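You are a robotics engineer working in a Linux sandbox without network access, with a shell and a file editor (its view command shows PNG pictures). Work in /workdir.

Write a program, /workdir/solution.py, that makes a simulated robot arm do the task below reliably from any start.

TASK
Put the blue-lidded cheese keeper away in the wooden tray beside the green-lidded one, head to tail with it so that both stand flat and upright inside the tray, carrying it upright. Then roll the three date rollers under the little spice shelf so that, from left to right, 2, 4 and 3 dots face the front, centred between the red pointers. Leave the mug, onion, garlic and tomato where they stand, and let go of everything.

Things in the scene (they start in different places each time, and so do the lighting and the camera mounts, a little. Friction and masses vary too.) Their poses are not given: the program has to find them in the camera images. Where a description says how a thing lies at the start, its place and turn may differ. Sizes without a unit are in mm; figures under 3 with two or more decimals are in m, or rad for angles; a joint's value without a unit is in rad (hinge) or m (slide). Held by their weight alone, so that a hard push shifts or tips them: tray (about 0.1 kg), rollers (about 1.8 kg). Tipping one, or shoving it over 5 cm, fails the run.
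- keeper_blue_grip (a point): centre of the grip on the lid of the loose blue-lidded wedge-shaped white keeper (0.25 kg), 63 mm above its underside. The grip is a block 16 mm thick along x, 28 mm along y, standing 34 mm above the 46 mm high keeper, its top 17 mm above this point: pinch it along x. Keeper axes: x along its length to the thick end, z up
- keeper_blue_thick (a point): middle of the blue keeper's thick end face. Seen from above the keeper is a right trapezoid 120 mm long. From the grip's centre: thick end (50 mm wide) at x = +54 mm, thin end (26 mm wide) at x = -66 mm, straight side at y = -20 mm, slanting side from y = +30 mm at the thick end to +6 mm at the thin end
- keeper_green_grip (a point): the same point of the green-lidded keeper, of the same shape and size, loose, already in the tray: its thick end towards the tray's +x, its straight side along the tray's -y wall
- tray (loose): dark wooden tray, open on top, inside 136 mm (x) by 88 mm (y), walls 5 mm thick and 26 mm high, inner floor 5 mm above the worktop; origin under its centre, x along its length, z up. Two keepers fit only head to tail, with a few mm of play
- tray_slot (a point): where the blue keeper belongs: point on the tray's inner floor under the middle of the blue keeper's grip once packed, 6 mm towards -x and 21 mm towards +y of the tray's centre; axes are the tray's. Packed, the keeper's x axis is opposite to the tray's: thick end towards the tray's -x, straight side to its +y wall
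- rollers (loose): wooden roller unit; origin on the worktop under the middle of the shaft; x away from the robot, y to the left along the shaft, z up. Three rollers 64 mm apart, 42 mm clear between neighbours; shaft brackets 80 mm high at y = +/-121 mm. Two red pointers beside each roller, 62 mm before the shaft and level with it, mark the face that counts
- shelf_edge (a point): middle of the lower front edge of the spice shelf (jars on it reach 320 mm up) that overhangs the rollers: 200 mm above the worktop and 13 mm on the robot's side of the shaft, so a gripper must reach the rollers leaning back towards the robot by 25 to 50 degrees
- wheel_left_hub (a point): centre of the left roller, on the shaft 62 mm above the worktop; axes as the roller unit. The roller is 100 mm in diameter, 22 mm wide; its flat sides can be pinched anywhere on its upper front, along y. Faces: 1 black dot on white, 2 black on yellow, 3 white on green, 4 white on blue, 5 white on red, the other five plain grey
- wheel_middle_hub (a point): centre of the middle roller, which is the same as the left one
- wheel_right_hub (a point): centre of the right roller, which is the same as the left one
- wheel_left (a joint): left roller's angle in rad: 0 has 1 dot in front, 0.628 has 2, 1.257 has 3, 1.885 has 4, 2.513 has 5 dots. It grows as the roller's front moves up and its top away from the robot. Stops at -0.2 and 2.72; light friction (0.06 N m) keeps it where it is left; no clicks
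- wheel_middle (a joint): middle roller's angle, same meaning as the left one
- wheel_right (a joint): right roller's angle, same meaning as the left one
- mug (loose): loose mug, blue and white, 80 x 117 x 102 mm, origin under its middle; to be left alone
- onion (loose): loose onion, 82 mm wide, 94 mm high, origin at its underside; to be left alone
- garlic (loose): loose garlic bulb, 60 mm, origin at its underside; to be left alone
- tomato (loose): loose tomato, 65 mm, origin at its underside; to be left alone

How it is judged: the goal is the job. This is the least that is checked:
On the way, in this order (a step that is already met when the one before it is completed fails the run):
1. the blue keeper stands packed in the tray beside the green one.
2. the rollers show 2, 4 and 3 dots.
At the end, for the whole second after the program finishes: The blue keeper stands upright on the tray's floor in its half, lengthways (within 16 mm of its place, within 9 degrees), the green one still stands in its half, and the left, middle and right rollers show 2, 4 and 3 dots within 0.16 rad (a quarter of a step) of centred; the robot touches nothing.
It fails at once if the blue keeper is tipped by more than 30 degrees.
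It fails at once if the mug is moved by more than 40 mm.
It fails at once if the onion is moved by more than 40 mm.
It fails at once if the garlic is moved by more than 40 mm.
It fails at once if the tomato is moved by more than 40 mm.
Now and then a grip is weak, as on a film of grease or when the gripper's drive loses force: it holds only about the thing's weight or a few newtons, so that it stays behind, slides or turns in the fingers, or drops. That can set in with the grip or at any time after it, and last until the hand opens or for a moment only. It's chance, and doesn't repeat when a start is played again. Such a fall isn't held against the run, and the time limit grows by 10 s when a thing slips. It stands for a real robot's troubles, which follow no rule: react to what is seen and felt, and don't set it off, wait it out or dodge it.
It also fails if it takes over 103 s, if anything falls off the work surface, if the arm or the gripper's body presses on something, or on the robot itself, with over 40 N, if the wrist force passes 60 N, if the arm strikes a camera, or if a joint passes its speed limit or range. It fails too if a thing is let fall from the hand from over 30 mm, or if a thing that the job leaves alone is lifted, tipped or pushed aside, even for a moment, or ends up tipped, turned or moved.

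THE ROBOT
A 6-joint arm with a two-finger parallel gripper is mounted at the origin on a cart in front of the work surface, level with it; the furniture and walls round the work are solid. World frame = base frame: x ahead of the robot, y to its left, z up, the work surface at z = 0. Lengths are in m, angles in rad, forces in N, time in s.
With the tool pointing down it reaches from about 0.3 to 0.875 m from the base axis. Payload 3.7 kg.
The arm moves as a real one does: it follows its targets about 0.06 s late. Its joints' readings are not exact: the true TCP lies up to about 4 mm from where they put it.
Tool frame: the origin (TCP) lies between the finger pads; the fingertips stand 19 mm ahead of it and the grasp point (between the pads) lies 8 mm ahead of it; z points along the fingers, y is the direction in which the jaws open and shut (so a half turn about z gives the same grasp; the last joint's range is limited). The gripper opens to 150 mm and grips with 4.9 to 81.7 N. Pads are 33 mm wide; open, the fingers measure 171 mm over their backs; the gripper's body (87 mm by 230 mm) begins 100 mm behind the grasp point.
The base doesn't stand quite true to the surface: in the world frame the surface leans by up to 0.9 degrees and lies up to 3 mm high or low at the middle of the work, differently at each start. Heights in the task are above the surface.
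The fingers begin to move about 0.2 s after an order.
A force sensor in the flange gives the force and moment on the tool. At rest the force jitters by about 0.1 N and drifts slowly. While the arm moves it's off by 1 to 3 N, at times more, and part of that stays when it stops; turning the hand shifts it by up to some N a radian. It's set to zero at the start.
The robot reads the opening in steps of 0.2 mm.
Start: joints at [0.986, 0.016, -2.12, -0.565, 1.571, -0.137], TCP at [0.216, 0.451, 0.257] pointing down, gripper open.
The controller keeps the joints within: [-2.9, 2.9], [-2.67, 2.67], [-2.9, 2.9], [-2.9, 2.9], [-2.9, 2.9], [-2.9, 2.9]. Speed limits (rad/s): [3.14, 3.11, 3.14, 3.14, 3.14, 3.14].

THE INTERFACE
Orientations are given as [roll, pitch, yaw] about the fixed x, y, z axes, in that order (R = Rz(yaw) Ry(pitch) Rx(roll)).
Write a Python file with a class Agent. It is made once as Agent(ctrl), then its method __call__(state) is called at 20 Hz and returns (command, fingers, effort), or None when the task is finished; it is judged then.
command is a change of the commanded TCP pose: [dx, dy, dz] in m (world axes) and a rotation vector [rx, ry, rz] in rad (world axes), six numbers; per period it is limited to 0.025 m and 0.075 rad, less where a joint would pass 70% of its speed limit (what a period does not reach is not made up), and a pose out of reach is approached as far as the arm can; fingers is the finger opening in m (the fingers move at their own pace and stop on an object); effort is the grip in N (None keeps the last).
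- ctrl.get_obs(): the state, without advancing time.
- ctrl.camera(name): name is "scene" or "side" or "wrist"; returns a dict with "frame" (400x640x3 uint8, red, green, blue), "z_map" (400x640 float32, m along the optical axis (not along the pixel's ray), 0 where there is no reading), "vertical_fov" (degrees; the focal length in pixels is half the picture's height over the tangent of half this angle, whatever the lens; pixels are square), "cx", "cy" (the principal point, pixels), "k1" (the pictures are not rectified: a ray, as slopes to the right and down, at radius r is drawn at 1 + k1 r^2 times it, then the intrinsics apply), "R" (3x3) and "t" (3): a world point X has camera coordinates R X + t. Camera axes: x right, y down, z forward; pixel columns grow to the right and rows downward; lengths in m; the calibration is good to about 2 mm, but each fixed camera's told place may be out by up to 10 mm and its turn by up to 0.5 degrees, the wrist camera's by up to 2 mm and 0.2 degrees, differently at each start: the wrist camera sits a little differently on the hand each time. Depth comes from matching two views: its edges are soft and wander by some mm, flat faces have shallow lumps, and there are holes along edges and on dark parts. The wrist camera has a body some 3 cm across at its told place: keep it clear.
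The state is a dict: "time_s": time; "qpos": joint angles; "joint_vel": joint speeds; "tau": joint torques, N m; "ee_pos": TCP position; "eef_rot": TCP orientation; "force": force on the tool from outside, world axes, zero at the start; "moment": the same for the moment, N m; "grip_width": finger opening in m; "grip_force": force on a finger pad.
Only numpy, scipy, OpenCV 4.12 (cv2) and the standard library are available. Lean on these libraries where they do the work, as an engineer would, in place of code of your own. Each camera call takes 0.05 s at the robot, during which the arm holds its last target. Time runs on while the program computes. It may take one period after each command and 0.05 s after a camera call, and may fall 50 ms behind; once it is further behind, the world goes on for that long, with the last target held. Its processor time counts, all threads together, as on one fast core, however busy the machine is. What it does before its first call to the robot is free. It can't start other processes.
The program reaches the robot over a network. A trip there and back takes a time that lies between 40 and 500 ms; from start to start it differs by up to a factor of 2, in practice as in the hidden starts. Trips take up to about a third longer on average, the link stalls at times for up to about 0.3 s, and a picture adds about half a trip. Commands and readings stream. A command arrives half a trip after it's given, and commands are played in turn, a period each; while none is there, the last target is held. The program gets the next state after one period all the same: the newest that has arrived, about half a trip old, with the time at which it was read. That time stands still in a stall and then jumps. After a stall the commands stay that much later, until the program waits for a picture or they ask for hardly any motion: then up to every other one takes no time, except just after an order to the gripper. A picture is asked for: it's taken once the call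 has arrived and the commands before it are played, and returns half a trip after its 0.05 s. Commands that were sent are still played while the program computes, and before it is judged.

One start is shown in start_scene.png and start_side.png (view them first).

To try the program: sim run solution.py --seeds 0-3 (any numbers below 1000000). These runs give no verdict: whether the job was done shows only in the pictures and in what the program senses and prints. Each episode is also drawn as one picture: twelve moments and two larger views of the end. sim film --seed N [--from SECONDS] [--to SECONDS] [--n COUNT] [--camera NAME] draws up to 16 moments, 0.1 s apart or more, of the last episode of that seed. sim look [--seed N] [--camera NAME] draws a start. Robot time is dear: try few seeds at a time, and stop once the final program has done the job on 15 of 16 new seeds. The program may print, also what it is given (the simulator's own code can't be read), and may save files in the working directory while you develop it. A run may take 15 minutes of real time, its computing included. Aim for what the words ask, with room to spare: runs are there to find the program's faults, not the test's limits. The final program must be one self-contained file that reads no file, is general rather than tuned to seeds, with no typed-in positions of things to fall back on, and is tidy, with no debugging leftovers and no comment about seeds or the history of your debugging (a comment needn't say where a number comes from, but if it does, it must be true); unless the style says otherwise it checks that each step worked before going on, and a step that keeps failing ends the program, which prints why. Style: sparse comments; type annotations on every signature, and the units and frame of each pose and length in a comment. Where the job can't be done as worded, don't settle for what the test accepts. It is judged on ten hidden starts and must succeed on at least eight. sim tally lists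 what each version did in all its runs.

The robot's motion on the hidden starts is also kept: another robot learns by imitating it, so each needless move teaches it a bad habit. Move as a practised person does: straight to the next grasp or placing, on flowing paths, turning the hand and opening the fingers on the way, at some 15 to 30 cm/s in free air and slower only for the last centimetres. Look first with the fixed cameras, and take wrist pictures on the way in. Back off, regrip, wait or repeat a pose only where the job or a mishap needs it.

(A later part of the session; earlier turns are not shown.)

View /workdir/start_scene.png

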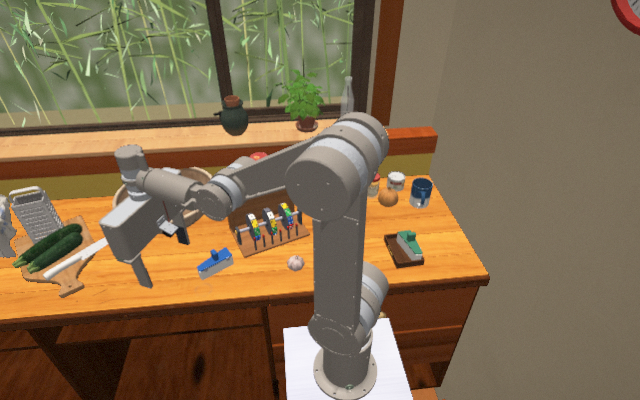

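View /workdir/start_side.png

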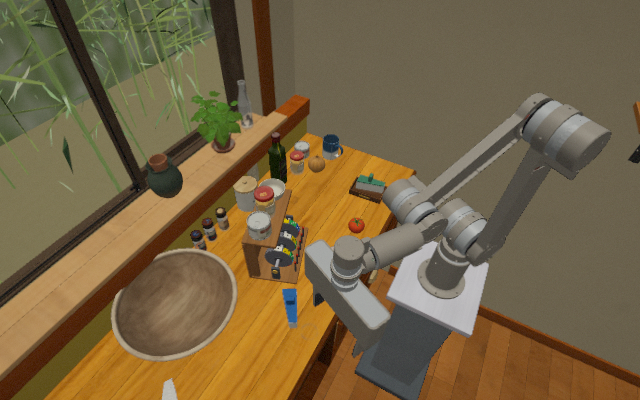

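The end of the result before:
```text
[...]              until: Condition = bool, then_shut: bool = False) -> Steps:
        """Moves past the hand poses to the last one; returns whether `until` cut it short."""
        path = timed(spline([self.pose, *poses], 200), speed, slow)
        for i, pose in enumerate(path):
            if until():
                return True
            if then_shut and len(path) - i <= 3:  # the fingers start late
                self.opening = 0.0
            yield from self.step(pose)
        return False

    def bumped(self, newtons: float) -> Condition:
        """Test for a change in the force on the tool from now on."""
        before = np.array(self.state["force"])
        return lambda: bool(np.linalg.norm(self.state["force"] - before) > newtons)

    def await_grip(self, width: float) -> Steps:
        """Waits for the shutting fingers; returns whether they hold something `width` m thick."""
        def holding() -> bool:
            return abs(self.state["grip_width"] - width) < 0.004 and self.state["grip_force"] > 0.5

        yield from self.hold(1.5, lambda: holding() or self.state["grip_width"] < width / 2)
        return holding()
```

```bash
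cd /workdir && sim run solution.py --seeds 200-203 2>&1 | tail -60
```

```text
seed 200: ran (22.18 s, 0.13 s of it while the program computed)
  peaks (forces smoothed over 0.04 s; joint_speed as a share of its limit): {'wrist_N': 8.12, 'joint_speed': 0.33}
  printed:
      8.3 s: keeper off its slot by [-0.2  0.1 -0.2] mm, [0.  0.  0.1] degrees
     11.0 s: rollers, left to right, at [1.58 1.35 2.1 ] rad
     13.5 s: right roller turned -0.85 rad, now off by -0.01
     16.2 s: middle roller turned +0.54 rad, now off by +0.00
     19.6 s: left roller turned -0.92 rad, now off by +0.03
     20.8 s: rollers, left to right, at [0.66 1.89 1.25] rad
     20.8 s: done
seed 201: ran (22.89 s)
  peaks (forces smoothed over 0.04 s; joint_speed as a share of its limit): {'wrist_N': 8.62, 'joint_speed': 0.35}
  printed:
      8.8 s: keeper off its slot by [ 0.4 -0.   0.6] mm, [0. 0. 0.] degrees
     11.7 s: rollers, left to right, at [1.27 0.94 1.86] rad
     14.0 s: right roller turned -0.57 rad, now off by +0.04
     17.3 s: middle roller turned +0.96 rad, now off by +0.02
     20.3 s: left roller turned -0.64 rad, now off by +0.00
     21.5 s: rollers, left to right, at [0.64 1.9  1.29] rad
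     21.5 s: done
seed 202: ran (25.97 s, 0.13 s of it while the program computed)
  peaks (forces smoothed over 0.04 s; joint_speed as a share of its limit): {'wrist_N': 9.73, 'joint_speed': 0.37}
  printed:
      4.5 s: the keeper is neither in the hand nor packed: looking for it
     12.2 s: keeper off its slot by [-0.1  0.6  0.3] mm, [ 0.   0.  -0.1] degrees
     14.7 s: rollers, left to right, at [1.39 0.98 2.  ] rad
     17.1 s: right roller turned -0.75 rad, now off by -0.01
     20.2 s: middle roller turned +0.91 rad, now off by +0.00
     23.4 s: left roller turned -0.72 rad, now off by +0.04
     24.6 s: rollers, left to right, at [0.67 1.9  1.25] rad
     24.6 s: done
seed 203: ran (23.75 s, 0.22 s of it while the program computed)
  peaks (forces smoothed over 0.04 s; joint_speed as a share of its limit): {'wrist_N': 8.91, 'joint_speed': 0.39}
  printed:
      9.0 s: keeper off its slot by [ 0.2 -0.1  0.1] mm, [ 0.   0.  -0.1] degrees
     12.1 s: rollers, left to right, at [1.22 1.12 2.21] rad
     14.8 s: right roller turned -0.96 rad, now off by -0.01
     18.2 s: middle roller turned +0.73 rad, now off by -0.03
     21.1 s: left roller turned -0.56 rad, now off by +0.03
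     22.4 s: rollers, left to right, at [0.66 1.87 1.25] rad
     22.4 s: done
seed 200 drawn, picture: /workdir/pics/film_94_200.png
seed 201 drawn, picture: /workdir/pics/film_94_201.png
seed 202 drawn, picture: /workdir/pics/film_94_202.png
seed 203 drawn, picture: /workdir/pics/film_94_203.png
4 run
```

View /workdir/pics/film_94_202.png

```bash
cd /workdir && sim film --seed 202 --from 2.5 --to 9 --n 16 2>&1 | tail -3
```

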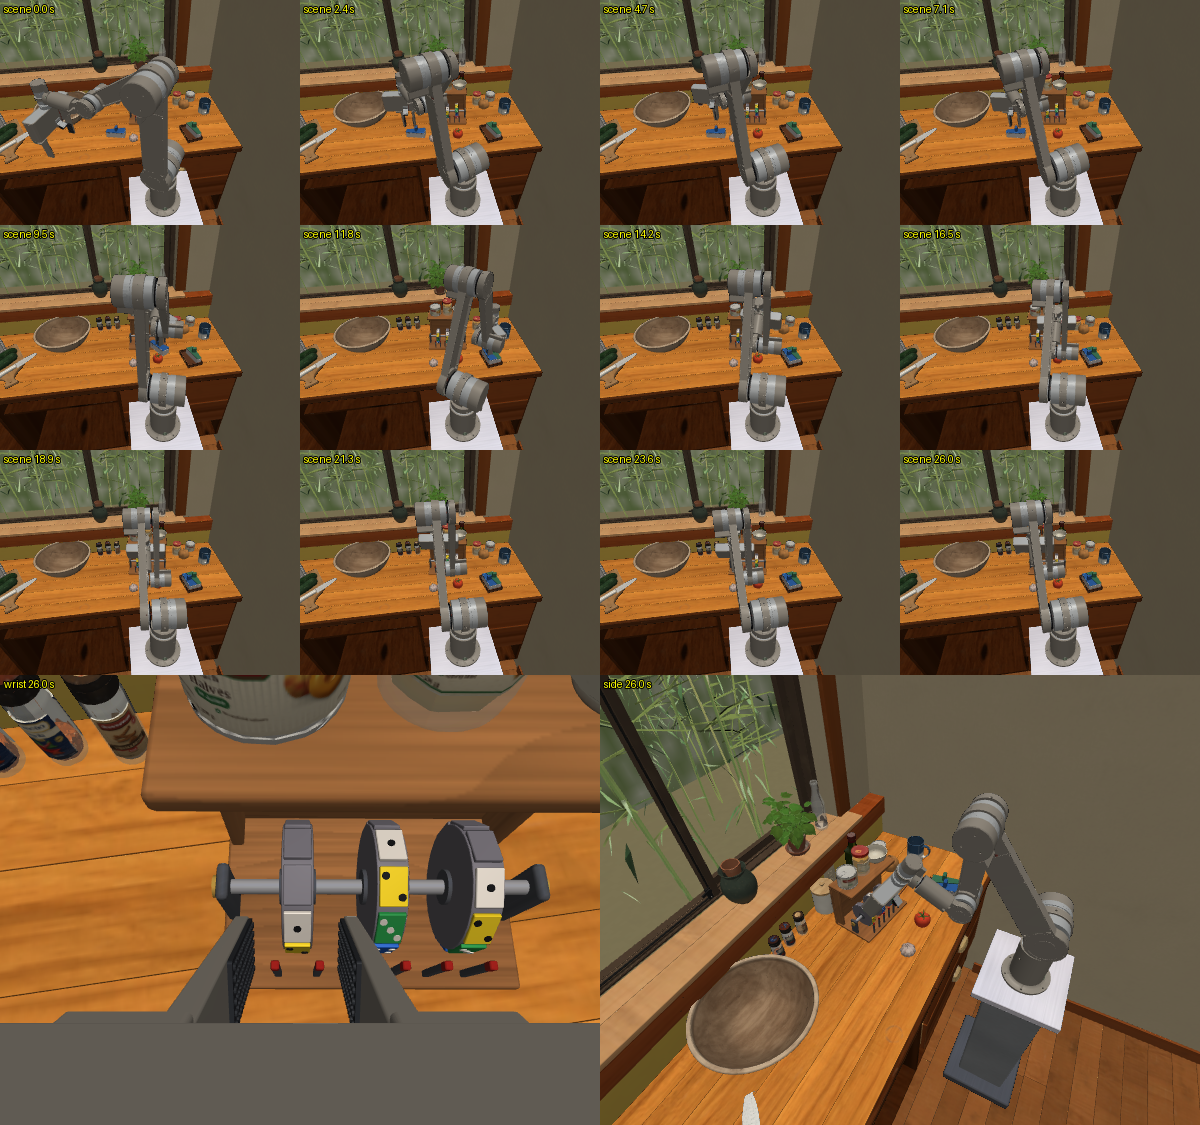

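```text
picture: /workdir/pics/part_1_202.png
```

View /workdir/pics/part_1_202.png

```bash
cd /workdir && sim run solution.py --seeds 204-207 2>&1 | tail -60
```

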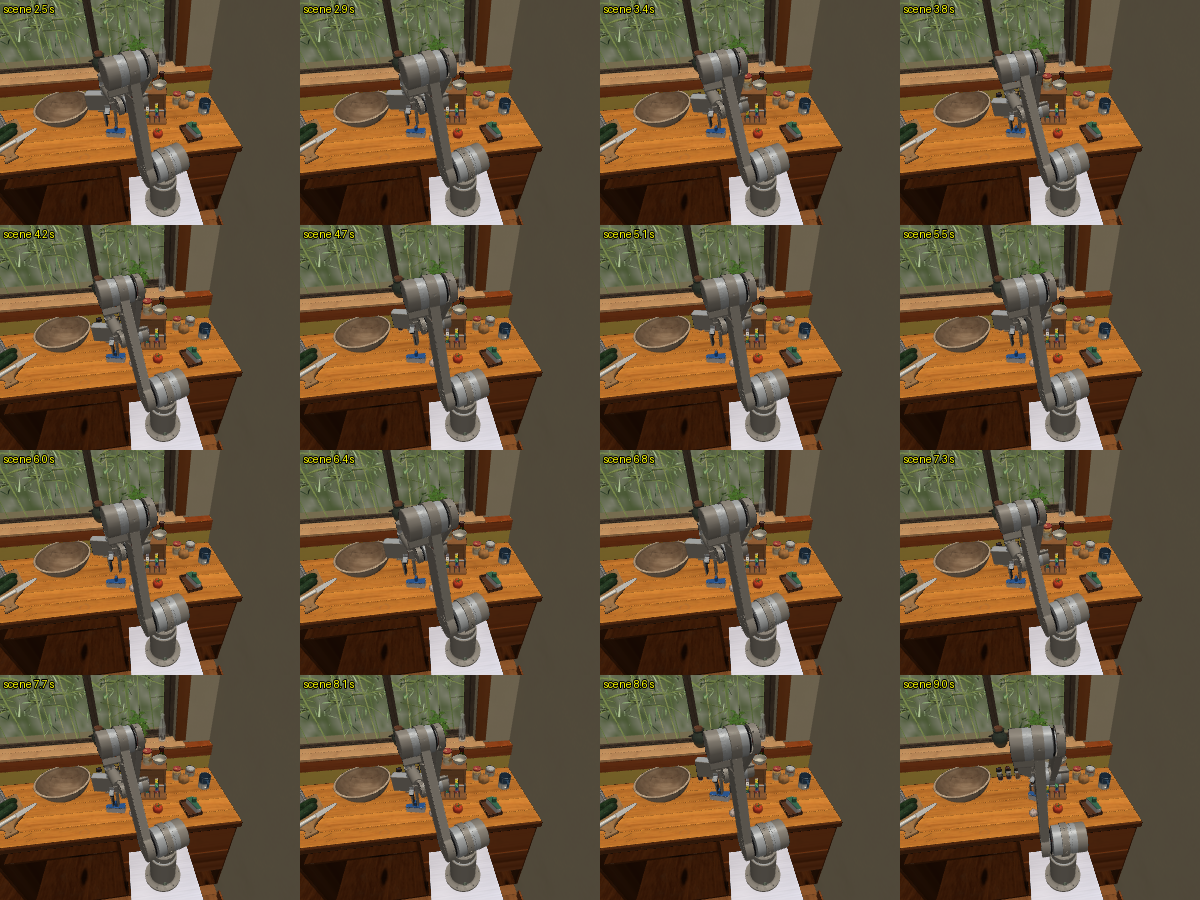

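```text
seed 204: ran (22.6 s, 0.11 s of it while the program computed)
  peaks (forces smoothed over 0.04 s; joint_speed as a share of its limit): {'wrist_N': 8.98, 'joint_speed': 0.4}
  printed:
      9.1 s: keeper off its slot by [0.1 0.5 0.5] mm, [0. 0. 0.] degrees
     11.9 s: rollers, left to right, at [1.26 0.99 1.95] rad
     14.1 s: right roller turned -0.70 rad, now off by -0.01
     17.2 s: middle roller turned +0.90 rad, now off by +0.01
     20.2 s: left roller turned -0.62 rad, now off by +0.01
     21.3 s: rollers, left to right, at [0.65 1.9  1.25] rad
     21.3 s: done
seed 205: ran (24.51 s, 0.12 s of it while the program computed)
  peaks (forces smoothed over 0.04 s; joint_speed as a share of its limit): {'wrist_N': 8.73, 'joint_speed': 0.47}
  printed:
      9.8 s: keeper off its slot by [0.2 0.3 0.3] mm, [0.  0.  0.1] degrees
     12.6 s: rollers, left to right, at [1.6  1.1  1.87] rad
     14.8 s: right roller turned -0.56 rad, now off by +0.05
     15.5 s: right roller turned -0.03 rad, now off by +0.02
     18.6 s: middle roller turned +0.79 rad, now off by +0.00
     21.9 s: left roller turned -0.95 rad, now off by +0.02
     23.1 s: rollers, left to right, at [0.66 1.88 1.28] rad
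     23.1 s: done
seed 206: ran (23.19 s, 0.11 s of it while the program computed)
  peaks (forces smoothed over 0.04 s; joint_speed as a share of its limit): {'wrist_N': 7.94, 'joint_speed': 0.34}
  printed:
      8.8 s: keeper off its slot by [ 0.1  0.5 -0. ] mm, [0.  0.  0.1] degrees
     11.6 s: rollers, left to right, at [1.44 1.29 2.04] rad
     14.1 s: right roller turned -0.76 rad, now off by +0.02
     16.9 s: middle roller turned +0.58 rad, now off by -0.01
     20.0 s: left roller turned -0.76 rad, now off by +0.05
     20.6 s: left roller turned -0.04 rad, now off by +0.01
     21.8 s: rollers, left to right, at [0.64 1.89 1.28] rad
     21.8 s: done
seed 207: ran (29.02 s, 0.21 s of it while the program computed)
  peaks (forces smoothed over 0.04 s; joint_speed as a share of its limit): {'wrist_N': 10.67, 'joint_speed': 0.36}
  printed:
      5.2 s: the keeper is neither in the hand nor packed: looking for it
     13.6 s: keeper off its slot by [-0.3  0.4  0.7] mm, [ 0.   0.  -0.2] degrees
     16.9 s: rollers, left to right, at [1.33 0.91 2.13] rad
     19.6 s: right roller turned -0.88 rad, now off by -0.01
     23.1 s: middle roller turned +0.97 rad, now off by -0.01
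     26.2 s: left roller turned -0.66 rad, now off by +0.04
     27.6 s: rollers, left to right, at [0.67 1.9  1.25] rad
     27.6 s: done
seed 204 drawn, picture: /workdir/pics/film_98_204.png
seed 205 drawn, picture: /workdir/pics/film_98_205.png
seed 206 drawn, picture: /workdir/pics/film_98_206.png
seed 207 drawn, picture: /workdir/pics/film_98_207.png
4 run
```

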